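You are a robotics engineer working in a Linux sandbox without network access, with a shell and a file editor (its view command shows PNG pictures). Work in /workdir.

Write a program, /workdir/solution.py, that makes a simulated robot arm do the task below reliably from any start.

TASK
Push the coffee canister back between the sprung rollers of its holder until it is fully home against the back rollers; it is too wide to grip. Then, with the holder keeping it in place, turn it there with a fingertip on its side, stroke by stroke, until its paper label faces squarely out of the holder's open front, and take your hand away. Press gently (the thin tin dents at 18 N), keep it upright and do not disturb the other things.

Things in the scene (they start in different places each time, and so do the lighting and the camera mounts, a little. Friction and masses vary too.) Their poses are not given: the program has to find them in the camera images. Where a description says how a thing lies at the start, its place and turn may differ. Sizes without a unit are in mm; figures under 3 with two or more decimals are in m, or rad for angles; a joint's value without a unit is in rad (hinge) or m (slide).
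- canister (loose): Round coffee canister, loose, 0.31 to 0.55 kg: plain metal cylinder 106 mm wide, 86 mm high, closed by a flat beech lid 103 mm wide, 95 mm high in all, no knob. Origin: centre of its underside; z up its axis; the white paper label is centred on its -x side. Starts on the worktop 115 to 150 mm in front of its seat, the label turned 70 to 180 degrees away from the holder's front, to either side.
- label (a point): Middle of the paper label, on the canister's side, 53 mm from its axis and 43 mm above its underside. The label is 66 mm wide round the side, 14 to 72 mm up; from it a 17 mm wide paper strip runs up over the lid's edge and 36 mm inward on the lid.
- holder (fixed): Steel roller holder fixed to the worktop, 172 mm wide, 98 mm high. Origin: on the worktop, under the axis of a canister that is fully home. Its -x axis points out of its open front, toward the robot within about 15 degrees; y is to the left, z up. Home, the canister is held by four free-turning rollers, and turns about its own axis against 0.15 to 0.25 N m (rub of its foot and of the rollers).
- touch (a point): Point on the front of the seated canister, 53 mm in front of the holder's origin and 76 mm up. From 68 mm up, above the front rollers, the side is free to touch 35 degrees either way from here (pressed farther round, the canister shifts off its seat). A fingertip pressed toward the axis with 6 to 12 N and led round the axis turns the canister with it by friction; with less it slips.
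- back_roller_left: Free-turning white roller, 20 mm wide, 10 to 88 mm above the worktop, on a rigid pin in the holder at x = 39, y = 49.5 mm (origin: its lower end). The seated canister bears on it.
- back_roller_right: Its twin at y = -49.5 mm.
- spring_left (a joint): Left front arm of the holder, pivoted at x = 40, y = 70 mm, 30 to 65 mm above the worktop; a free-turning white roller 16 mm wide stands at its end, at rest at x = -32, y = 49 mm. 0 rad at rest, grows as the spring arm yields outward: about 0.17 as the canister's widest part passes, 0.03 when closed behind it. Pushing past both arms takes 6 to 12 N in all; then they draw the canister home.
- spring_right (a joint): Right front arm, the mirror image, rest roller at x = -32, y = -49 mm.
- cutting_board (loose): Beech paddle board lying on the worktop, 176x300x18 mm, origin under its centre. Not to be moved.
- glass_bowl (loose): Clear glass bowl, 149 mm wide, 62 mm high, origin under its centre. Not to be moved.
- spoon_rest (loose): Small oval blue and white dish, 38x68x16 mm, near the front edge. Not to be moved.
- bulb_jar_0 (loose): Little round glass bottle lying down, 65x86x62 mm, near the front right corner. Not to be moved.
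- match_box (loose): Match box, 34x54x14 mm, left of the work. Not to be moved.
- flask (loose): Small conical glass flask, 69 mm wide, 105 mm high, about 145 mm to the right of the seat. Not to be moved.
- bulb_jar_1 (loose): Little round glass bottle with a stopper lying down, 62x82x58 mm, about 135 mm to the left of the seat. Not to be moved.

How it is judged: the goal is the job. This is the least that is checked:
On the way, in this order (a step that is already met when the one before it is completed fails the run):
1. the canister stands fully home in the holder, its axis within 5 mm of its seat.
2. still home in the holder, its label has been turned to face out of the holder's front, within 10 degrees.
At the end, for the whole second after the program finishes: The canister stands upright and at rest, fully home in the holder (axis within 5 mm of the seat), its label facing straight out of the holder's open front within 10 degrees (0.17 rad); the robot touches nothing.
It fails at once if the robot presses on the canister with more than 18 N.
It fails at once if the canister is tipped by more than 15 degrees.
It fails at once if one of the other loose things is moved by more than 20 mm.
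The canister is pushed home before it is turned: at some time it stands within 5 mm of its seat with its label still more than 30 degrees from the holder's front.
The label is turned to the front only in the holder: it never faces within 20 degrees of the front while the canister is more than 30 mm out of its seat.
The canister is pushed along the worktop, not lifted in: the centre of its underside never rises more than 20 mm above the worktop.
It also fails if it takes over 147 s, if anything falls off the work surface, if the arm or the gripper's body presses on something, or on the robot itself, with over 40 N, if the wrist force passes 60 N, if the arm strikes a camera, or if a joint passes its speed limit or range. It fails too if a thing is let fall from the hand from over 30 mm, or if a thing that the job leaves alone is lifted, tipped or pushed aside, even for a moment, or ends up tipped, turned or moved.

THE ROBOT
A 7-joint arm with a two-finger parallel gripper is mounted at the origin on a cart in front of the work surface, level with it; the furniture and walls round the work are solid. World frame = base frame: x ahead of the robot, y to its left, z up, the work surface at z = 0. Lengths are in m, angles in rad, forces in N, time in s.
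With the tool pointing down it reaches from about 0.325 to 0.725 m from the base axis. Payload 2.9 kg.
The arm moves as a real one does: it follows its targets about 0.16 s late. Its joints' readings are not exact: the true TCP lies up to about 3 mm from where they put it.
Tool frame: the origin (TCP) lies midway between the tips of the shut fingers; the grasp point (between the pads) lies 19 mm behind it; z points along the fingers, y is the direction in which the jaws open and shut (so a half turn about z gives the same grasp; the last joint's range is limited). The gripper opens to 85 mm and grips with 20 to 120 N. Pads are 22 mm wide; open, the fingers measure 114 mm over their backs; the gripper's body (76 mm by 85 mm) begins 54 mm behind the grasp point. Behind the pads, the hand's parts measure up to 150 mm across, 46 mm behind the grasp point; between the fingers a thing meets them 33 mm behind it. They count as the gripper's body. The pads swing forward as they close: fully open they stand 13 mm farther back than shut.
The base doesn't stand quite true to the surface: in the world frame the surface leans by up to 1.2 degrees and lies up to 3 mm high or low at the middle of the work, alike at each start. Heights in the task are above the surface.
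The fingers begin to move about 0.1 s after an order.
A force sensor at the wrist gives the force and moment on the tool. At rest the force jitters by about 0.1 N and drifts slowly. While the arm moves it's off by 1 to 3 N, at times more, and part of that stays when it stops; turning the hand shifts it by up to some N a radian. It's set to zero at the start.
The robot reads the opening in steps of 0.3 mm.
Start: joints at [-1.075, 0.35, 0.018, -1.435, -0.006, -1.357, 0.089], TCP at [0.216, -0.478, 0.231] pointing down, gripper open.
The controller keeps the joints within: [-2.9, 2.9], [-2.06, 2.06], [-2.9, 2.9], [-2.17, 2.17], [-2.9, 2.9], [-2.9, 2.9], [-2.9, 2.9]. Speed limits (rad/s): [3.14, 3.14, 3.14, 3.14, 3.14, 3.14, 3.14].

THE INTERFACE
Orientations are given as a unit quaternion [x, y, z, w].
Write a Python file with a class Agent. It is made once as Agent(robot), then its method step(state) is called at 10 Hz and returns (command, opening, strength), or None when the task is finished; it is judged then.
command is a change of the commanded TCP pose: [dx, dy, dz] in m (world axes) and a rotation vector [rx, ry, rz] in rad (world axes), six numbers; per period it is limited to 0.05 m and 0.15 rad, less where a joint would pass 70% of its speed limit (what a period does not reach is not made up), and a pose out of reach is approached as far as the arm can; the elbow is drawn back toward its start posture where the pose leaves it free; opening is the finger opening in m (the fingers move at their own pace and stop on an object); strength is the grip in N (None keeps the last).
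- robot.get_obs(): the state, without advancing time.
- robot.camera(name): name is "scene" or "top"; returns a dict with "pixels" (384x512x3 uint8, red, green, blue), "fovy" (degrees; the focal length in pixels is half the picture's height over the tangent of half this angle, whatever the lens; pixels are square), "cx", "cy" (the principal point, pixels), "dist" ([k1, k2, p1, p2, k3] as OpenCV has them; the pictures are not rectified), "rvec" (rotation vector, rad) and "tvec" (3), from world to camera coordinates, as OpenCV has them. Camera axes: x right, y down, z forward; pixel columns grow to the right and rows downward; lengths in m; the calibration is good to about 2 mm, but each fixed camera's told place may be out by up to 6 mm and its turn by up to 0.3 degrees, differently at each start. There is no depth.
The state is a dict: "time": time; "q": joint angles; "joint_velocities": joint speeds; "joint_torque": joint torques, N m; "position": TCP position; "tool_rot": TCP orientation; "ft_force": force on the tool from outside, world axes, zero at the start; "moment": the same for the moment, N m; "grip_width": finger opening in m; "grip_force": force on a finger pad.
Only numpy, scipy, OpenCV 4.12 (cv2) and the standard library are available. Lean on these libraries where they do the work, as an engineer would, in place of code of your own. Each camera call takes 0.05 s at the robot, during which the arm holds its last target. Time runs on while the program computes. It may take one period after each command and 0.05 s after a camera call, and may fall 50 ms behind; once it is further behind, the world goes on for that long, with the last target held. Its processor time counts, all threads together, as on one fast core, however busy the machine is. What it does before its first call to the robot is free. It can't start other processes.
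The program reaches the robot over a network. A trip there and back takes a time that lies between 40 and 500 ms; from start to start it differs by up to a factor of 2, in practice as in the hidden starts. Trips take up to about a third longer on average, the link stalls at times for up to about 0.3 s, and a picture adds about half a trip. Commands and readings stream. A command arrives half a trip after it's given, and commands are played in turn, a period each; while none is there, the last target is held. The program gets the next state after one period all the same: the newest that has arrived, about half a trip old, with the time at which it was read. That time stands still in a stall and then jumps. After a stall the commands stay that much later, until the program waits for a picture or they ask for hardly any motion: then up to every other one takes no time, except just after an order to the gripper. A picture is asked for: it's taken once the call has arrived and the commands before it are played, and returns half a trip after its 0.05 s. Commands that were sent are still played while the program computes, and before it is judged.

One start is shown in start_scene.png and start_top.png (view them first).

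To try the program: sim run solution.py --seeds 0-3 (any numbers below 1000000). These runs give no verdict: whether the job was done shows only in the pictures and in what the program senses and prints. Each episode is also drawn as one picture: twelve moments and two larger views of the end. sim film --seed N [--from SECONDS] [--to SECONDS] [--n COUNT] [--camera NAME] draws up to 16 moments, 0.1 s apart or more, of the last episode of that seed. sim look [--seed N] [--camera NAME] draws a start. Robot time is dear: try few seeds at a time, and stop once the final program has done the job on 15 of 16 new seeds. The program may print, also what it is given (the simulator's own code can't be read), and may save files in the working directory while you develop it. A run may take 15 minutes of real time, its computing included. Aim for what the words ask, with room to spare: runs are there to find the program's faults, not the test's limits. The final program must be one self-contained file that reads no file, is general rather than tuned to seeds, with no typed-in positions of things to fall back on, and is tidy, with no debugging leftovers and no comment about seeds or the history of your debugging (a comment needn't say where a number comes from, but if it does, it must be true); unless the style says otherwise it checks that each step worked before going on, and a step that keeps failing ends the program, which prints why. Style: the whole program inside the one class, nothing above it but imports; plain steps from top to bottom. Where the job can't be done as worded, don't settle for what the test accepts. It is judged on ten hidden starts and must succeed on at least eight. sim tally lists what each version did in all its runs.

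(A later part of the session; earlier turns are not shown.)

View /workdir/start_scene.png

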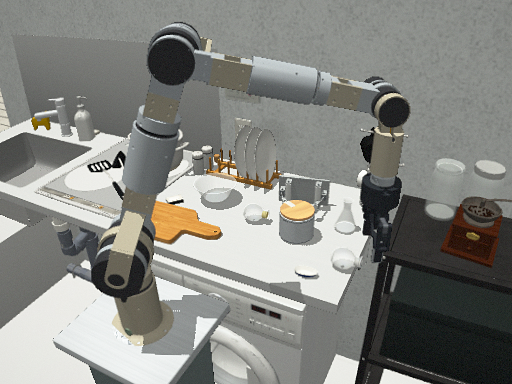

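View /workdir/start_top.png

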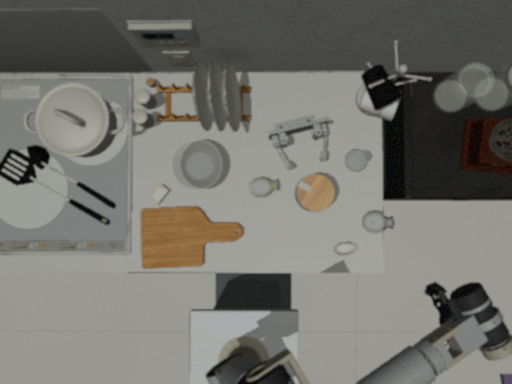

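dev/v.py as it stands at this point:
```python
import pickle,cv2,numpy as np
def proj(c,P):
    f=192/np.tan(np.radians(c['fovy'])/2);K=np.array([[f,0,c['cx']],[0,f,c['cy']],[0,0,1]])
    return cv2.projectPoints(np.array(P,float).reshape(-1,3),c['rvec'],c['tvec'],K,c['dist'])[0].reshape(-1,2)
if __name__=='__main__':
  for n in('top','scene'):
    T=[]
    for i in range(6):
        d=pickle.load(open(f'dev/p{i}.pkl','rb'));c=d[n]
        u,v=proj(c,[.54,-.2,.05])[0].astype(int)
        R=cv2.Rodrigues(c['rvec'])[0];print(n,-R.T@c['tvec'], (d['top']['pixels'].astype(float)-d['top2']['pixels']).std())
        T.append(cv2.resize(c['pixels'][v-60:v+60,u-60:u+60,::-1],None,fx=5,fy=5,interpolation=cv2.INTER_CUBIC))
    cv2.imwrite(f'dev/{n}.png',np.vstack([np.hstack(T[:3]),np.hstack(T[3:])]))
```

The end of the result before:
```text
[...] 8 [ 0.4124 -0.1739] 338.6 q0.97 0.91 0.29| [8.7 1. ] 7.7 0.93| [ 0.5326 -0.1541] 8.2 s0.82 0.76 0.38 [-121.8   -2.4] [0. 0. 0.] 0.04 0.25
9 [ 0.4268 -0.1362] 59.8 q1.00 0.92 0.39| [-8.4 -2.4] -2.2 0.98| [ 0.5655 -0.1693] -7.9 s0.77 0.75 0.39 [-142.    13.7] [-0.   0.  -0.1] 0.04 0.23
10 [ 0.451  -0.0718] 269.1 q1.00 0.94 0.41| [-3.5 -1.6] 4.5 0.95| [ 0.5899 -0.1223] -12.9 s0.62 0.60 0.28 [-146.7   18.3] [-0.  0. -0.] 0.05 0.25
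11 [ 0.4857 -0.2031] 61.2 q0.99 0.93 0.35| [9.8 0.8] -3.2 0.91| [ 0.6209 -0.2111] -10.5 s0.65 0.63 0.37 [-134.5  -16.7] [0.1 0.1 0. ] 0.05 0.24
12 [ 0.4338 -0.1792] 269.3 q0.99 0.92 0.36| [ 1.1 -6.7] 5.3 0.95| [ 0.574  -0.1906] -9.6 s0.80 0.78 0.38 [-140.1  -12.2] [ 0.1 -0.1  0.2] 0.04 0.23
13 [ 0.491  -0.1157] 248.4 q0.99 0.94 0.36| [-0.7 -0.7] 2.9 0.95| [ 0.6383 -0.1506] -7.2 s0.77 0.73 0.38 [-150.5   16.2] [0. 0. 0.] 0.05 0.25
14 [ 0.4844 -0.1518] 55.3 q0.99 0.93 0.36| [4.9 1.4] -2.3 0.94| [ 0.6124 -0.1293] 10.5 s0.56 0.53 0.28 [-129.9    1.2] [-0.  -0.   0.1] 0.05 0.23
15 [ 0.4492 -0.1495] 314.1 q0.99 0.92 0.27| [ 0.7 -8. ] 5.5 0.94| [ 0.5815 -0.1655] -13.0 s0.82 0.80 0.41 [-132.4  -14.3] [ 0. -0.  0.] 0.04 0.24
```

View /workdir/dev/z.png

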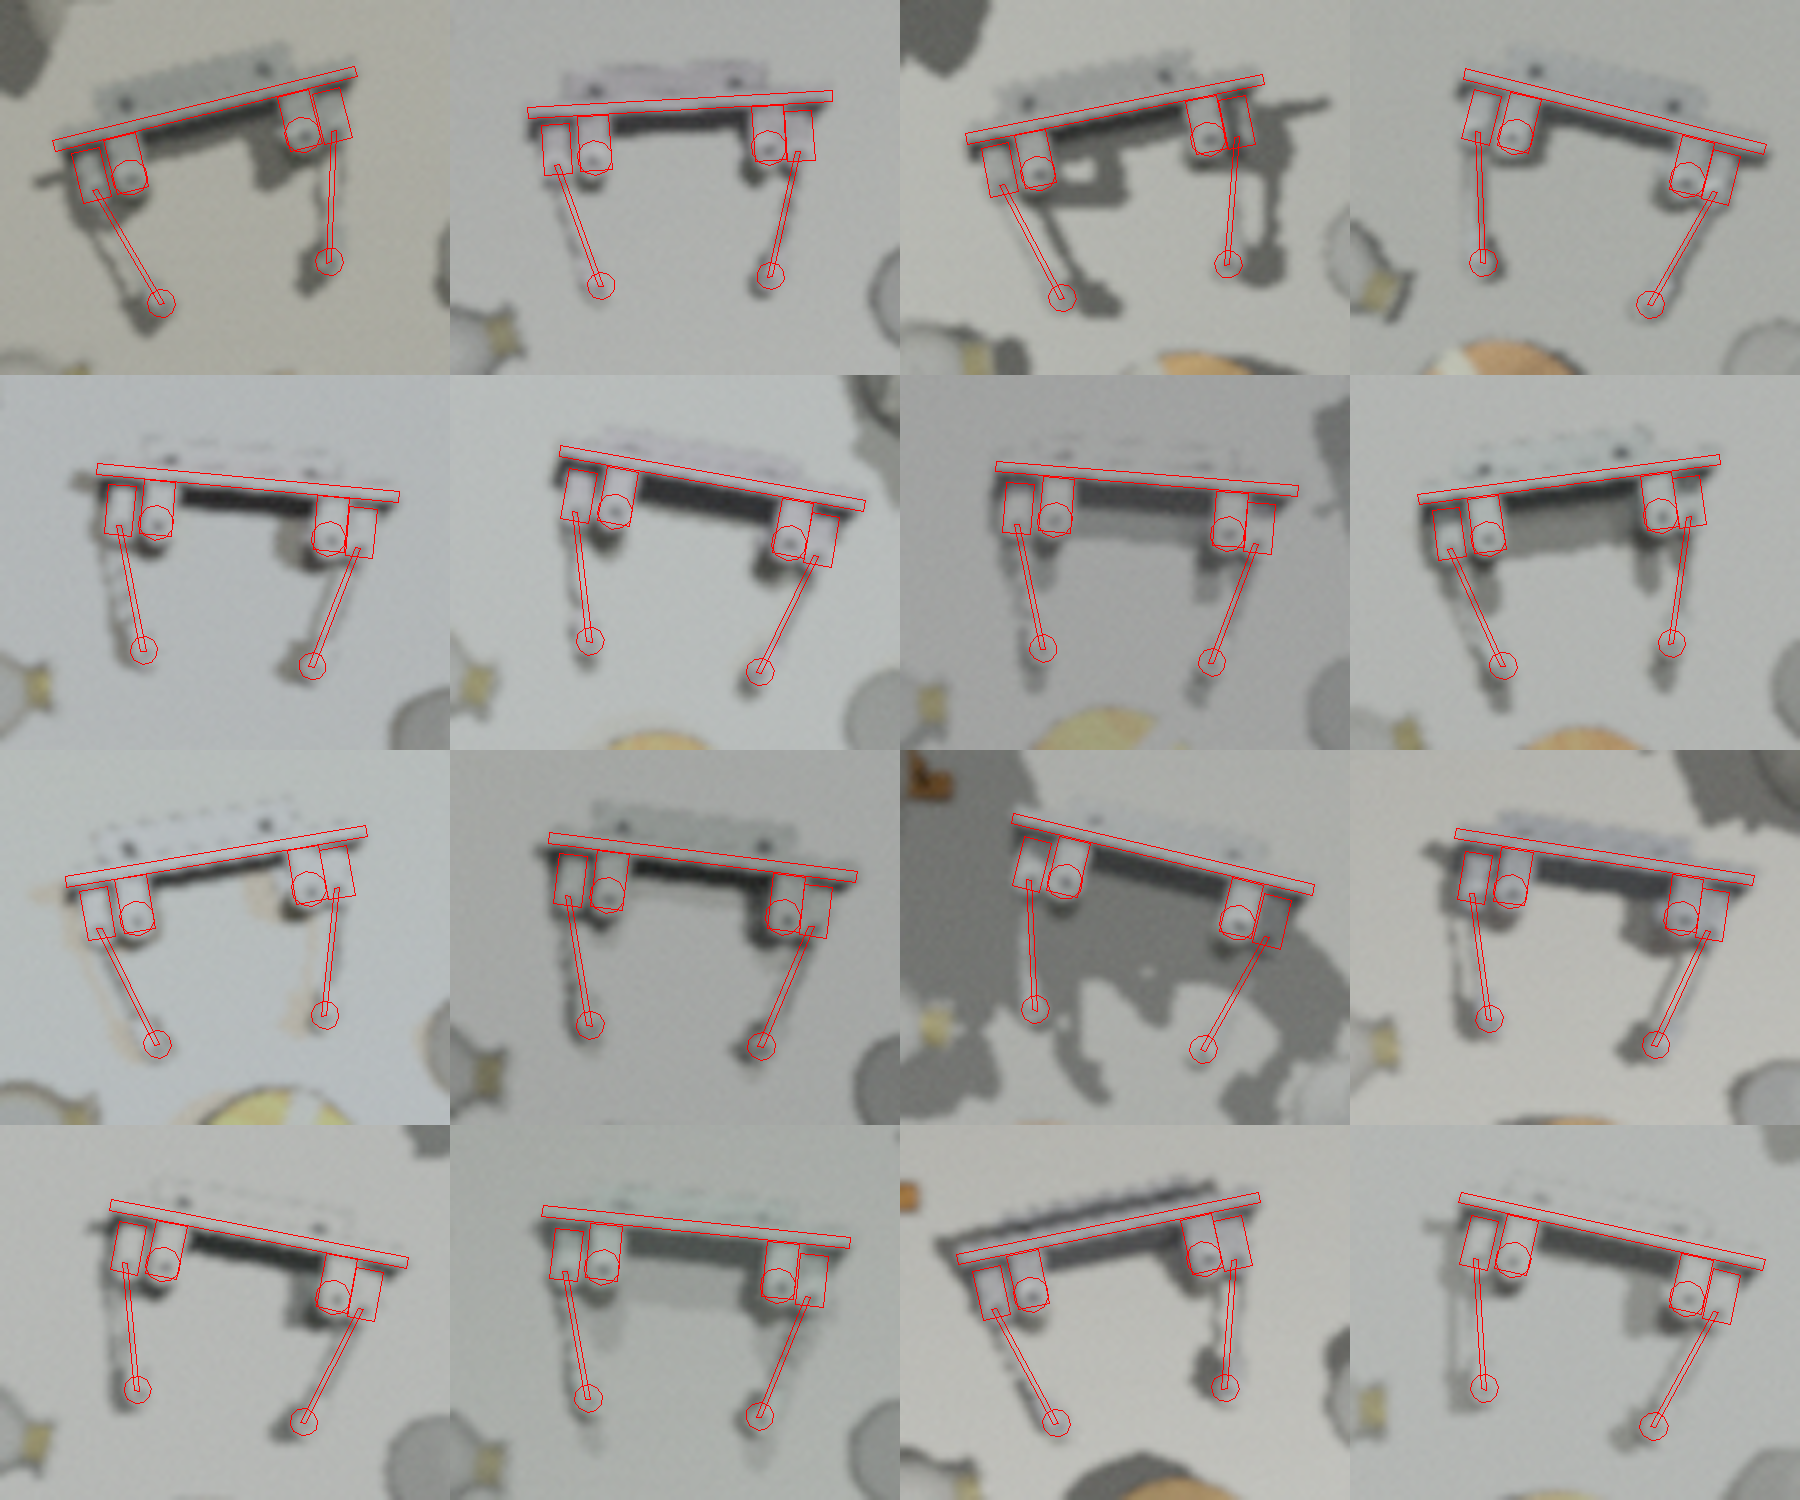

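```bash
cd /workdir; (sed '/^if __name__/,$d' dev/per.py; cat <<'E'
import pickle
from scipy.spatial.transform import Rotation as Rot
class Agent(P):
    def __init__(s,robot):
        s.robot=robot;s.plan=s.run();s.log=[];s.pics=[];s.tag=''
    def step(s,st):
        s.st=st
        c=next(s.plan,None)
        s.log.append((s.tag,s.pos.copy(),s.rot.as_quat(),st))
        if c is None: pickle.dump((s.log,s.pics),open('/workdir/dev/e.pkl','wb'))
        return c
    def send(s,p,r=None):
        r=s.rot if r is None else r
        c=np.r_[p-s.pos,(r*s.rot.inv()).as_rotvec()];s.pos=np.array(p);s.rot=r
        return c,s.opening,None
    def move(s,p,r=None,v=.12):
        r=s.rot if r is None else r
        p0,r0=s.pos,s.rot;w=(r*r0.inv()).as_rotvec()
        n=int(15*max(np.linalg.norm(p-p0)/v,np.linalg.norm(w)/.6))+1
        for i in range(1,n+1):
            f=i/n;f=f*f*(3-2*f)
            yield s.send(p0+f*(p-p0),Rot.from_rotvec(f*w)*r0)
    def wait(s,n):
        for i in range(n): yield s.send(s.pos)
    def snap(s):
        d={n:s.robot.camera(n) for n in('top','scene')};s.pics.append(d)
        c=s.find_lid(d['top'],np.array([.5,-.15]),.12)
        print(s.tag,'t',s.st['time'],'lid',c[0].round(4),np.degrees(c[1]).round(1),round(c[2],2),'cmd',s.pos.round(4),'err',((s.st['position']-s.pos)*1e3).round(1),'rot',(Rot.from_quat(s.st['tool_rot'])*s.rot.inv()).as_rotvec().round(3),'q',s.st['q'].round(2),'F',s.st['ft_force'].round(1))
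    def run(s):
        s.pos=s.st['position'].copy();s.rot=Rot.from_quat(s.st['tool_rot']);s.opening=.045
        cam=s.robot.camera('top')
        c,a,*_=s.find_lid(cam,np.array([.5,0]),.4);h=s.find_holder(cam,c)[0];print(c,h)
        u=np.array([np.cos(h[2]),np.sin(h[2]),0]);l=np.cross([0,0,1],u);Z=np.array([0,0,1.])
        t=np.radians(25);z=np.sin(t)*u-np.cos(t)*Z
        R=Rot.from_matrix(np.c_[np.cross(-l,z),-l,z])
        c=np.r_[c,0];H=np.r_[h[:2],0]
        s.tag='above';yield from s.move(c-.08*u+.18*Z,R,.2);yield from s.wait(10);s.snap()
        s.tag='down';yield from s.move(c-.08*u+.045*Z);yield from s.wait(10);s.snap()
        s.tag='push1';yield from s.move(H-.13*u+.045*Z,v=.03);yield from s.wait(10);s.snap()
        f0=s.st['ft_force']
        s.tag='push2'
        while (s.pos-H)@u<-.04:
            d=(s.pos-H)@u;f=(f0-s.st['ft_force'])@u
            if d>-.08 and f>6:break
            yield s.send(s.pos+u*(.001 if d<-.072 else .0003))
        yield from s.wait(10);s.snap()
        s.tag='back';yield from s.move(H-.09*u+.045*Z);s.opening=0
        yield from s.move(H-.075*u+.072*Z);yield from s.wait(10);s.snap()
        f0=s.st['ft_force'];s.tag='touch'
        while (f0-s.st['ft_force'])@u<6 and (s.pos-H)@u<-.04: yield s.send(s.pos+u*.0003)
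        yield from s.wait(15);s.snap()
        s.tag='side';yield from s.move(s.pos+.008*l,v=.006);yield from s.wait(10);s.snap()
        s.tag='off';yield from s.move(s.pos-.02*u);yield from s.wait(10);s.snap()
E
) > dev/e1.py; sim run dev/e1.py --seeds 1; cat > dev/pl.py <<'E'
import pickle,numpy as np,cv2,sys
sys.path.insert(0,'dev');from v import proj
log,pics=pickle.load(open('dev/e.pkl','rb'))
for i,(tag,p,r,st) in enumerate(log):
    if i%2==0 and tag not in('above',): print(i,tag,'%.2f'%st['time'],(p*1e3).round(1),((st['position']-p)*1e3).round(1),st['ft_force'].round(1),round(st['grip_width'],4))
T=[]
for d in pics:
    row=[]
    for n in('top','scene'):
        c=d[n];u,v=proj(c,[.5,-.16,.09])[0].astype(int)
        row.append(cv2.resize(c['pixels'][v-70:v+70,u-70:u+70,::-1],None,fx=3,fy=3,interpolation=cv2.INTER_CUBIC))
    T.append(np.vstack(row))
while len(T)%4:T.append(T[0]*0)
cv2.imwrite('dev/z.png',np.vstack([np.hstack(T[i:i+4]) for i in range(0,len(T),4)]))
E
python3 dev/pl.py
```

View /workdir/dev/z.png

```text
seed 1: ran (52.21 s, 0.09 s of it while the program computed)
  peaks (forces smoothed over 0.04 s; joint_speed as a share of its limit): {'wrist_N': 21.09, 'joint_speed': 0.44}
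  printed:
    [ 0.42281191 -0.10866844] [ 0.55808789 -0.07407401  0.2235904 ]
    above t 5.0417 lid [ 0.4228 -0.1086] 352.5 1.0 cmd [ 0.3448 -0.1264  0.18  ] err [-1.9 -3.1  5.7] rot [-0.003 -0.012 -0.002] q [-0.25 -0.18 -0.2  -2.17  0.33 -0.82 -0.86] F [-0.2  0.4  1.1]
    down t 8.7333 lid [ 0.4228 -0.1086] 352.5 1.0 cmd [ 0.3448 -0.1264  0.045 ] err [-1.8 -3.   5.6] rot [-0.003 -0.011 -0.001] q [ 0.41  0.67 -1.21 -2.17  1.39 -0.96 -1.88] F [-0.1  0.4  0.9]
    push1 t 15.2 lid [ 0.4767 -0.0838] 4.8 0.99 cmd [ 0.4313 -0.1029  0.045 ] err [-1.5 -2.6  5.5] rot [-0.003 -0.011 -0.001] q [ 0.49  0.75 -1.15 -2.01  1.41 -0.93 -1.65] F [-0.5  0.   0.3]
    push2 t 30.4917 lid [ 0.5576 -0.0751] -1.8 0.99 cmd [ 0.5105 -0.0849  0.045 ] err [-3.3 -6.1  5.4] rot [-0.006 -0.009 -0.005] q [-0.01  0.4  -0.24 -1.98  0.66 -0.45 -0.99] F [-6.1 -1.5  2.7]
    back t 33.4667 lid [ 0.5576 -0.0752] 357.6 0.99 cmd [ 0.485  -0.0907  0.072 ] err [-1.8 -3.1  5.6] rot [-0.003 -0.012 -0.003] q [-0.    0.3  -0.27 -2.02  0.6  -0.5  -0.95] F [-0.2  0.3  1.1]
    touch t 43.3417 lid [ 0.5577 -0.0751] 1.7 0.99 cmd [ 0.5066 -0.0858  0.072 ] err [-3.6 -7.2  5.1] rot [-0.014 -0.008  0.009] q [-0.06  0.32 -0.18 -1.99  0.52 -0.49 -0.87] F [-10.4   1.2  11. ]
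    side t 47.4917 lid [ 0.5577 -0.0751] -1.6 0.99 cmd [ 0.5048 -0.078   0.072 ] err [ -2.2 -12.6   5. ] rot [-0.012 -0.008 -0.011] q [-0.06  0.31 -0.16 -2.    0.49 -0.47 -0.82] F [-11.3  -4.    8.9]
    off t 49.7583 lid [ 0.5576 -0.0752] 357.4 0.99 cmd [ 0.4853 -0.0824  0.072 ] err [-1.7 -4.3  5.8] rot [-0.003 -0.012 -0.005] q [-0.08  0.27 -0.15 -2.05  0.51 -0.46 -0.86] F [-0.2 -0.2  1.4]
seed 1 drawn, picture: /workdir/pics/film_17_1.png
1 run
46 down 5.04 [ 344.8 -126.4  178.7] [-1.9 -3.1  7. ] [-0.2  0.4  1.1] 0.0451
48 down 6.23 [ 344.8 -126.4  168.9] [-1.9 -3.1 16.7] [-0.1  0.4  1. ] 0.0451
50 down 6.42 [ 344.8 -126.4  151.8] [-1.6 -2.7 33.6] [0.2 0.9 1.3] 0.0451
52 down 6.62 [ 344.8 -126.4  130.2] [-1.4 -3.  51.3] [-0.   0.6  0.9] 0.0451
54 down 6.83 [ 344.8 -126.4  106.6] [-1.  -2.7 63.6] [-0.2  0.7  0.7] 0.0451
56 down 7.03 [ 344.8 -126.4   83.6] [-1.  -2.8 69.2] [-0.2  0.1  1.2] 0.0451
58 down 7.22 [ 344.8 -126.4   63.9] [ 0.1  1.8 67.5] [0.1 0.7 0.5] 0.0451
60 down 7.41 [ 344.8 -126.4   50.2] [ 0.8  2.7 58.9] [-0.  -0.6  1.1] 0.0451
62 down 7.62 [ 344.8 -126.4   45. ] [-0.6  2.9 39.1] [-0.3  0.4  0.6] 0.0451
64 down 7.82 [ 344.8 -126.4   45. ] [-2.8  1.2 20.3] [-0.7  0.8  1.6] 0.0451
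66 down 8.03 [ 344.8 -126.4   45. ] [-3.4 -1.1  7.2] [0.  0.8 0.9] 0.0451
68 down 8.22 [ 344.8 -126.4   45. ] [-2.5 -1.6  4. ] [0.  0.8 0.6] 0.0451
70 down 8.43 [ 344.8 -126.4   45. ] [-1.8 -2.3  5.1] [-0.2  0.3  1. ] 0.0451
72 down 8.62 [ 344.8 -126.4   45. ] [-1.8 -2.9  5.5] [-0.1  0.4  1. ] 0.0451
74 push1 9.79 [ 345.3 -126.3   45. ] [-2.2 -3.2  5.7] [-0.2  0.4  1.1] 0.0451
76 push1 10.02 [ 346.7 -125.9   45. ] [-3.6 -3.6  5.7] [-0.2  0.5  1. ] 0.0451
78 push1 10.21 [ 349.  -125.3   45. ] [-5.9 -4.3  5.7] [-0.3  0.5  1.1] 0.0451
80 push1 10.42 [ 352.  -124.4   45. ] [-9.  -5.2  5.5] [-0.2  0.6  1. ] 0.0451
82 push1 10.60 [ 355.7 -123.4   45. ] [-12.5  -5.6   5.1] [0.2 0.5 1. ] 0.0451
84 push1 10.79 [ 360.  -122.3   45. ] [-13.6  -6.4   5.8] [-0.   0.6  1. ] 0.0451
86 push1 11.01 [ 364.7 -121.    45. ] [-13.9  -6.2   6. ] [-0.1  0.3  0.8] 0.0451
88 push1 11.20 [ 369.8 -119.6   45. ] [-15.1  -6.6   5.8] [-0.1  0.4  1.1] 0.0451
90 push1 11.41 [ 375.3 -118.1   45. ] [-15.9  -6.9   5.8] [0.2 0.4 0.6] 0.0451
92 push1 11.60 [ 380.9 -116.6   45. ] [-16.8  -7.2   5.8] [-0.3  0.5  0.8] 0.0451
94 push1 11.81 [ 386.6 -115.    45. ] [-17.2  -7.3   5.8] [-0.2  0.4  0.7] 0.0451
96 push1 12.01 [ 392.4 -113.5   45. ] [-17.6  -7.5   5.7] [-0.3 -0.4  1.2] 0.0451
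98 push1 12.21 [ 398.1 -111.9   45. ] [-17.6  -7.5   5.7] [-0.8  0.2  1.5] 0.0451
100 push1 12.40 [ 403.6 -110.4   45. ] [-17.6  -7.5   5.7] [-0.8 -0.3  1.6] 0.0451
102 push1 12.60 [ 408.9 -109.    45. ] [-17.1  -7.3   5.8] [-0.9  0.3  1.7] 0.0451
104 push1 12.80 [ 413.8 -107.7   45. ] [-16.3  -7.1   5.8] [-0.9 -0.   1.5] 0.0451
106 push1 13.01 [ 418.3 -106.4   45. ] [-15.3  -6.8   5.8] [-0.8 -0.5  1.8] 0.0451
108 push1 13.20 [ 422.3 -105.3   45. ] [-14.4  -6.6   5.8] [-1.1 -0.1  1.9] 0.0451
110 push1 13.41 [ 425.7 -104.4   45. ] [-12.7  -6.1   5.7] [-0.9 -0.3  1.6] 0.0451
112 push1 13.59 [ 428.4 -103.7   45. ] [-11.3  -5.7   5.8] [-0.8 -0.3  1.6] 0.0451
114 push1 13.80 [ 430.2 -103.2   45. ] [-9.1 -5.1  5.7] [-0.7 -0.1  1.4] 0.0451
116 push1 14.00 [ 431.2 -102.9   45. ] [-6.9 -4.4  5.7] [-0.9  0.1  1.5] 0.0451
118 push1 14.21 [ 431.3 -102.9   45. ] [-4.3 -3.7  5.7] [-0.8  0.2  1.6] 0.0451
120 push1 14.41 [ 431.3 -102.9   45. ] [-2.4 -3.2  5.8] [-1.1  0.4  1.3] 0.0451
122 push1 14.62 [ 431.3 -102.9   45. ] [-1.3 -2.9  5.4] [-1.1  0.4  1.8] 0.0451
124 push1 14.81 [ 431.3 -102.9   45. ] [-1.6 -2.8  4.5] [-0.1  0.3  0.8] 0.0451
126 push1 15.00 [ 431.3 -102.9   45. ] [-1.7 -2.5  4.8] [-0.2 -0.1  0.5] 0.0451
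128 push2 15.20 [ 432.3 -102.7   45. ] [-2.4 -2.8  5.5] [-0.5  0.   0.3] 0.0451
130 push2 16.39 [ 434.2 -102.2   45. ] [-4.2 -3.8  6. ] [-0.5  0.5  0.5] 0.0451
132 push2 16.59 [ 436.2 -101.8   45. ] [-6.1 -4.2  6. ] [-0.6  0.4  0.6] 0.0451
134 push2 16.78 [ 438.1 -101.3   45. ] [-8.1 -4.3  5.2] [-0.6 -0.   1.1] 0.0451
136 push2 16.99 [ 440.1 -100.9   45. ] [-8.4 -4.3  5.1] [-1.1  0.1  1.2] 0.0451
138 push2 17.19 [ 442.1 -100.5   45. ] [-8.1 -4.9  5.3] [-2.1 -0.8  0.1] 0.0451
140 push2 17.39 [ 444. -100.   45.] [-7.9 -5.2  5.4] [-2.6 -2.6 -0.5] 0.0451
142 push2 17.59 [446.  -99.6  45. ] [-6.8 -3.7  5.7] [-1.6 -0.2 -0.5] 0.0451
144 push2 17.78 [447.9 -99.1  45. ] [-8.1 -4.5  5.4] [-4.3 -1.1 -0. ] 0.0451
146 push2 17.99 [449.9 -98.7  45. ] [-8.1 -5.   5.4] [-4.8 -1.9  0. ] 0.0451
148 push2 18.18 [451.8 -98.2  45. ] [-8.2 -5.1  5.5] [-4.7 -2.2  0.3] 0.0451
150 push2 18.38 [453.8 -97.8  45. ] [-8.2 -5.3  5.5] [-4.7 -2.4  0.2] 0.0451
152 push2 18.59 [455.7 -97.4  45. ] [-8.1 -5.3  5.5] [-4.6 -2.4 -0.1] 0.0451
154 push2 18.79 [457.7 -96.9  45. ] [-8.  -5.3  5.5] [-4.3 -2.5 -0. ] 0.0451
156 push2 19.00 [459.6 -96.5  45. ] [-7.8 -5.2  5.6] [-4.  -2.7 -0.1] 0.0451
158 push2 19.19 [461.6 -96.   45. ] [-7.6 -4.9  5.6] [-3.9 -2.6 -0.1] 0.0451
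160 push2 19.39 [463.5 -95.6  45. ] [-7.2 -4.4  5.7] [-3.1 -2.5 -0.4] 0.0451
162 push2 19.59 [465.5 -95.1  45. ] [-7.1 -4.2  5.7] [-3.1 -2.3 -0.4] 0.0451
164 push2 19.79 [467.4 -94.7  45. ] [-7.  -4.1  5.8] [-2.7 -2.1 -0.5] 0.0451
166 push2 19.98 [469.4 -94.3  45. ] [-7.2 -4.1  5.8] [-2.6 -1.7 -0.5] 0.0451
168 push2 20.20 [471.3 -93.8  45. ] [-6.9 -4.   5.8] [-2.1 -1.  -0.3] 0.0451
170 push2 20.39 [473.3 -93.4  45. ] [-7.  -4.1  5.8] [-1.6 -0.9 -0.5] 0.0451
172 push2 20.59 [475.2 -92.9  45. ] [-7.  -4.1  5.8] [-1.1 -0.9 -0.4] 0.0451
174 push2 20.78 [477.2 -92.5  45. ] [-7.  -4.1  5.8] [-1.  -0.8 -0.1] 0.0451
176 push2 20.99 [479.1 -92.   45. ] [-6.7 -3.7  6. ] [-0.   0.   0.7] 0.0451
178 push2 21.19 [481.1 -91.6  45. ] [-7.1 -3.6  5.9] [0.1 0.3 0.7] 0.0451
180 push2 21.38 [483.  -91.1  45. ] [-7.3 -4.   5.8] [-0.2  0.1  0.9] 0.0451
182 push2 21.59 [485.  -90.7  45. ] [-7.2 -4.2  5.7] [0.1 0.4 1. ] 0.0451
184 push2 21.79 [486.9 -90.3  45. ] [-7.2 -4.3  5.7] [0.2 0.6 1. ] 0.0451
186 push2 21.98 [488.9 -89.8  45. ] [-7.4 -4.3  5.7] [-0.3  0.2  0.7] 0.0451
188 push2 22.19 [489.4 -89.7  45. ] [-5.8 -4.   5.7] [-0.   0.5  0.9] 0.0451
190 push2 22.39 [490.  -89.6  45. ] [-4.5 -3.7  5.7] [0.  0.4 1. ] 0.0451
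192 push2 22.59 [490.6 -89.4  45. ] [-3.3 -3.5  5.9] [0.  0.6 1.3] 0.0451
194 push2 22.78 [491.2 -89.3  45. ] [-2.3 -3.6  6.4] [0.  0.5 1.2] 0.0451
196 push2 22.99 [491.8 -89.2  45. ] [-1.  -3.8  7.2] [0.1 0.6 1.1] 0.0451
198 push2 23.18 [492.4 -89.   45. ] [-2.2 -3.6  6.4] [-0.1  0.6  1.1] 0.0451
200 push2 23.39 [493.  -88.9  45. ] [-3.  -3.5  6. ] [-0.   0.5  1.1] 0.0451
202 push2 23.59 [493.5 -88.8  45. ] [-3.2 -3.5  5.8] [-0.   0.6  1.1] 0.0451
204 push2 23.79 [494.1 -88.6  45. ] [-3.3 -3.5  5.8] [0.1 0.5 1.1] 0.0451
206 push2 23.98 [494.7 -88.5  45. ] [-3.4 -3.4  5.7] [0.1 0.7 1. ] 0.0451
208 push2 24.19 [495.3 -88.4  45. ] [-3.3 -3.4  5.7] [-0.   0.4  1.1] 0.0451
210 push2 24.38 [495.9 -88.2  45. ] [-3.4 -3.5  5.7] [-0.1  0.5  0.8] 0.0451
212 push2 24.59 [496.5 -88.1  45. ] [-3.3 -3.5  5.7] [-0.1  0.4  0.8] 0.0451
214 push2 24.79 [497. -88.  45.] [-3.3 -3.5  5.7] [0.  0.5 0.9] 0.0451
216 push2 25.00 [497.6 -87.8  45. ] [-3.3 -3.5  5.8] [0.1 0.3 0.9] 0.0451
218 push2 25.19 [498.2 -87.7  45. ] [-3.3 -3.5  5.7] [0.2 0.4 1. ] 0.0451
220 push2 25.39 [498.8 -87.6  45. ] [-3.3 -3.5  5.7] [-0.1  0.5  1. ] 0.0451
222 push2 25.59 [499.4 -87.4  45. ] [-3.4 -3.5  5.7] [0.  0.6 1. ] 0.0451
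224 push2 25.79 [500.  -87.3  45. ] [-3.3 -3.5  5.7] [0.1 0.5 0.8] 0.0451
226 push2 25.97 [500.6 -87.2  45. ] [-3.4 -3.5  5.7] [0.2 0.6 1. ] 0.0451
228 push2 26.19 [501.1 -87.   45. ] [-3.3 -3.4  5.7] [-0.   0.4  0.8] 0.0451
230 push2 26.38 [501.7 -86.9  45. ] [-3.4 -3.4  5.7] [-0.   0.4  0.9] 0.0451
232 push2 26.59 [502.3 -86.8  45. ] [-3.3 -3.5  5.7] [-0.   0.5  0.7] 0.0451
234 push2 26.79 [502.9 -86.6  45. ] [-3.3 -3.3  5.8] [-0.   0.3  1. ] 0.0451
236 push2 26.98 [503.5 -86.5  45. ] [-2.9 -2.7  5.9] [0.  0.5 0.8] 0.0451
238 push2 27.19 [504.1 -86.4  45. ] [-3.2 -3.2  5.8] [0.  0.3 0.8] 0.0451
240 push2 27.38 [504.7 -86.2  45. ] [-3.3 -3.3  5.8] [0.  0.4 0.8] 0.0451
242 push2 27.59 [505.2 -86.1  45. ] [-3.3 -3.4  5.8] [-0.   0.3  0.7] 0.0451
244 push2 27.79 [505.8 -86.   45. ] [-3.3 -3.5  5.7] [-0.1  0.3  1. ] 0.0451
246 push2 27.99 [506.4 -85.8  45. ] [-3.3 -3.4  5.7] [0.  0.5 0.9] 0.0451
248 push2 28.20 [507.  -85.7  45. ] [-3.3 -3.4  5.7] [0.1 0.5 0.8] 0.0451
250 push2 28.39 [507.6 -85.6  45. ] [-3.3 -3.4  5.7] [0.2 0.1 0.9] 0.0451
252 push2 28.60 [508.2 -85.4  45. ] [-3.4 -3.5  5.7] [-0.4  0.1  1.1] 0.0451
254 push2 28.78 [508.7 -85.3  45. ] [-3.7 -3.5  5.6] [-1.6  0.2  1.5] 0.0451
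256 push2 28.99 [509.3 -85.2  45. ] [-4.  -3.7  5.5] [-3.4  0.3  2.4] 0.0451
258 push2 29.19 [509.9 -85.   45. ] [-4.2 -4.3  5.4] [-4.5 -0.1  2.6] 0.0451
260 push2 29.38 [510.5 -84.9  45. ] [-4.3 -4.7  5.4] [-6.1 -1.   3.2] 0.0451
262 push2 29.59 [510.5 -84.9  45. ] [-3.9 -5.2  5.5] [-6.3 -1.5  3.1] 0.0451
264 push2 29.80 [510.5 -84.9  45. ] [-3.5 -5.8  5.5] [-6.6 -1.6  2.7] 0.0451
266 push2 29.99 [510.5 -84.9  45. ] [-3.3 -6.1  5.4] [-6.2 -1.5  2.9] 0.0451
268 push2 30.19 [510.5 -84.9  45. ] [-3.3 -6.1  5.5] [-6.3 -1.6  3. ] 0.0451
270 push2 30.38 [510.5 -84.9  45. ] [-3.3 -6.1  5.5] [-6.1 -1.4  3. ] 0.0451
272 back 31.57 [500.1 -87.3  45. ] [ 7.1 -3.8  5.4] [-6.  -1.4  2.6] 0.0451
274 back 31.77 [480.7 -91.7  45. ] [26.4  0.6  5.5] [-6.  -1.4  2.7] 0.0451
276 back 31.97 [470.3 -94.   45. ] [35.7  3.5  5.8] [ 0.  -1.3 -0. ] 0.0451
278 back 32.17 [477.6 -92.4  58.5] [15.4  2.4 -7.4] [0.1 0.4 1.1] 0.0451
280 back 32.35 [485.  -90.7  72. ] [ -7.9  -5.4 -20.9] [-1.  -0.5  1.3] 0.0451
282 back 32.57 [485.  -90.7  72. ] [-13.6  -5.3 -18.1] [-0.2  0.1  0.6] 0.0306
284 back 32.77 [485.  -90.7  72. ] [-8.3 -3.5 -4.9] [-0.5  0.6  1.5] 0.0009
286 back 32.96 [485.  -90.7  72. ] [-3.4 -3.   3.5] [-0.   0.4  1.3] 0.0
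288 back 33.17 [485.  -90.7  72. ] [-2.2 -3.   5.2] [-0.3  0.3  1.1] 0.0
290 back 33.37 [485.  -90.7  72. ] [-1.9 -3.   5.5] [-0.3  0.2  1.1] 0.0
292 touch 34.54 [485.5 -90.6  72. ] [-2.2 -3.   5.8] [-0.2  0.4  1.1] 0.0
294 touch 34.73 [486.1 -90.4  72. ] [-2.9 -3.3  5.8] [-0.2  0.3  1.1] 0.0
296 touch 34.94 [486.7 -90.3  72. ] [-3.4 -3.4  5.7] [-0.3  0.2  1.1] 0.0
298 touch 35.14 [487.3 -90.2  72. ] [-3.2 -3.5  6.3] [-0.1  0.4  1.2] 0.0
300 touch 35.33 [487.9 -90.   72. ] [-3.1 -3.4  6.6] [-0.2  0.3  1.1] 0.0
302 touch 35.52 [488.5 -89.9  72. ] [-3.1 -3.4  7. ] [-0.2  0.2  1.2] 0.0
304 touch 35.73 [489.1 -89.8  72. ] [-3.  -3.4  7. ] [-0.2  0.2  1.1] 0.0
306 touch 35.95 [489.6 -89.6  72. ] [-3.3 -3.4  6.1] [-0.4  0.3  1.4] 0.0
308 touch 36.14 [490.2 -89.5  72. ] [-3.4 -3.4  5.8] [-0.3  0.4  1.2] 0.0
310 touch 36.35 [490.8 -89.4  72. ] [-3.4 -3.3  5.7] [-0.3  0.3  1.2] 0.0
312 touch 36.54 [491.4 -89.2  72. ] [-3.5 -3.3  5.7] [-0.4  0.4  1.2] 0.0
314 touch 36.74 [492.  -89.1  72. ] [-3.5 -3.2  5.7] [-0.1  0.2  1.1] 0.0
316 touch 36.94 [492.6 -89.   72. ] [-3.4 -3.4  5.7] [-0.4  0.3  1.2] 0.0
318 touch 37.14 [493.1 -88.8  72. ] [-3.4 -3.4  5.7] [-0.1  0.2  1.2] 0.0
320 touch 37.34 [493.7 -88.7  72. ] [-3.4 -3.4  5.7] [-0.   0.4  1. ] 0.0
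322 touch 37.54 [494.3 -88.6  72. ] [-3.4 -3.4  5.7] [-0.   0.3  1. ] 0.0
324 touch 37.75 [494.9 -88.4  72. ] [-3.3 -3.5  5.8] [0.  0.2 0.9] 0.0
326 touch 37.94 [495.5 -88.3  72. ] [-3.3 -3.4  5.8] [-0.2  0.4  1.1] 0.0
328 touch 38.14 [496.1 -88.2  72. ] [-3.3 -3.5  5.7] [-0.1  0.4  1.2] 0.0
330 touch 38.34 [496.7 -88.   72. ] [-3.3 -3.5  5.8] [0.1 0.2 1. ] 0.0
332 touch 38.54 [497.2 -87.9  72. ] [-3.3 -3.5  5.8] [0.3 0.3 1. ] 0.0
334 touch 38.74 [497.8 -87.8  72. ] [-3.3 -3.4  5.7] [0.  0.2 1.1] 0.0
336 touch 38.94 [498.4 -87.6  72. ] [-3.3 -3.4  5.8] [-0.   0.4  1.1] 0.0
338 touch 39.14 [499.  -87.5  72. ] [-3.3 -3.5  5.8] [-0.   0.4  1.2] 0.0
340 touch 39.34 [499.6 -87.4  72. ] [-3.3 -3.5  5.8] [0.1 0.5 1.1] 0.0
342 touch 39.52 [500.2 -87.2  72. ] [-3.4 -3.5  5.7] [-0.   0.5  1.1] 0.0
344 touch 39.73 [500.8 -87.1  72. ] [-3.4 -3.5  5.7] [-0.   0.6  1.1] 0.0
346 touch 39.85 [501.3 -87.   72. ] [-3.6 -3.5  5.7] [-0.2  0.5  1. ] 0.0
348 touch 40.14 [501.9 -86.8  72. ] [-3.4 -3.4  5.7] [-0.2  0.5  1. ] 0.0
350 touch 40.34 [502.5 -86.7  72. ] [-3.5 -3.5  5.7] [-0.2  0.4  1.1] 0.0
352 touch 40.54 [503.1 -86.6  72. ] [-3.5 -3.5  5.7] [-0.2  0.6  1. ] 0.0
354 touch 40.74 [503.7 -86.4  72. ] [-3.5 -3.5  5.7] [-0.1  0.4  1.1] 0.0
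356 touch 40.94 [504.3 -86.3  72. ] [-3.5 -3.5  5.8] [-0.1  0.4  1.3] 0.0
358 touch 41.14 [504.8 -86.2  72. ] [-3.5 -3.5  5.7] [-0.1  0.4  1.3] 0.0
360 touch 41.34 [505.4 -86.   72. ] [-3.8 -3.6  5.6] [-1.1  0.2  1.9] -0.0
362 touch 41.53 [506.  -85.9  72. ] [-4.1 -3.7  5.5] [-3.3  0.   3.2] -0.0
364 touch 41.74 [506.6 -85.8  72. ] [-4.4 -3.9  5.4] [-5.8  0.2  5.1] -0.0
366 touch 41.94 [506.6 -85.8  72. ] [-4.3 -4.1  5.3] [-7.5  0.9  6.7] -0.0
368 touch 42.13 [506.6 -85.8  72. ] [-4.2 -4.1  5.3] [-9.6  0.8  8.8] -0.0
370 touch 42.33 [506.6 -85.8  72. ] [-4.1 -4.3  5.2] [-10.5   1.1   9.6] -0.0
372 touch 42.53 [506.6 -85.8  72. ] [-4.1 -4.5  5.1] [-10.9   1.3  10.6] -0.0
374 touch 42.75 [506.6 -85.8  72. ] [-4.  -4.9  5.1] [-11.    1.3  11.4] -0.0
376 touch 42.94 [506.6 -85.8  72. ] [-3.9 -5.7  5.1] [-10.9   1.3  11.2] -0.0
378 touch 43.15 [506.6 -85.8  72. ] [-3.7 -6.5  5.1] [-10.8   1.3  11.4] -0.0
380 side 43.34 [506.6 -85.7  72. ] [-3.6 -7.3  5.1] [-10.4   1.2  11. ] -0.0
382 side 44.60 [506.5 -85.3  72. ] [-3.3 -8.5  4.9] [-10.8   0.8  11.2] -0.0
384 side 44.79 [506.3 -84.7  72. ] [-3.1 -9.2  4.9] [-10.8   0.7  11.2] -0.0
386 side 45.00 [506.1 -83.8  72. ] [ -2.9 -10.1   4.8] [-11.9   0.5  12.7] -0.0
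388 side 45.19 [505.9 -82.7  72. ] [ -2.6 -11.1   4.8] [-14.1   0.3  14.3] -0.0
390 side 45.39 [505.7 -81.6  72. ] [ -2.3 -12.2   4.9] [-15.1  -0.3  13.4] -0.0
392 side 45.58 [505.4 -80.5  72. ] [ -2.1 -13.3   4.9] [-14.1  -0.9  12.3] -0.0
394 side 45.78 [505.2 -79.5  72. ] [ -1.9 -14.2   5. ] [-12.5  -1.2  10.8] -0.0
396 side 45.99 [505.  -78.7  72. ] [ -1.8 -14.8   5. ] [-11.6  -2.1  10. ] -0.0
398 side 46.18 [504.9 -78.2  72. ] [ -1.7 -15.2   5. ] [-10.8  -3.1   8.4] -0.0
400 side 46.39 [504.8 -78.   72. ] [ -1.8 -15.2   5.1] [-10.3  -3.8   7.6] -0.0
402 side 46.59 [504.8 -78.   72. ] [ -1.9 -14.5   5.1] [-10.1  -3.9   7.6] -0.0
404 side 46.79 [504.8 -78.   72. ] [ -2.  -13.9   5.1] [-9.9 -3.8  7.6] -0.0
406 side 46.98 [504.8 -78.   72. ] [ -2.1 -13.6   5. ] [-10.1  -3.8   8.1] -0.0
408 side 47.19 [504.8 -78.   72. ] [ -2.1 -13.2   5. ] [-10.7  -3.8   8.3] -0.0
410 side 47.39 [504.8 -78.   72. ] [ -2.1 -12.8   5. ] [-11.1  -4.    8.5] -0.0
412 off 48.57 [490.4 -81.3  72. ] [12.2 -8.4  5. ] [-12.   -4.    9.8] -0.0
414 off 48.77 [485.3 -82.4  72. ] [17.3 -7.2  5. ] [-12.   -3.8   9.8] -0.0
416 off 48.98 [485.3 -82.4  72. ] [15.7 -6.3  5.4] [ 0.4 -1.5  1.5] 0.0
418 off 49.17 [485.3 -82.4  72. ] [4.9 1.7 5.4] [-0.2  0.2  1.2] 0.0
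420 off 49.37 [485.3 -82.4  72. ] [-0.1 -2.6  5.7] [ 0.3 -0.2  0.7] 0.0
422 off 49.58 [485.3 -82.4  72. ] [-1.  -2.1  5.9] [0.1 0.4 1.2] 0.0
424 off 49.76 [485.3 -82.4  72. ] [-1.7 -4.3  5.8] [-0.2 -0.2  1.4] 0.0
```

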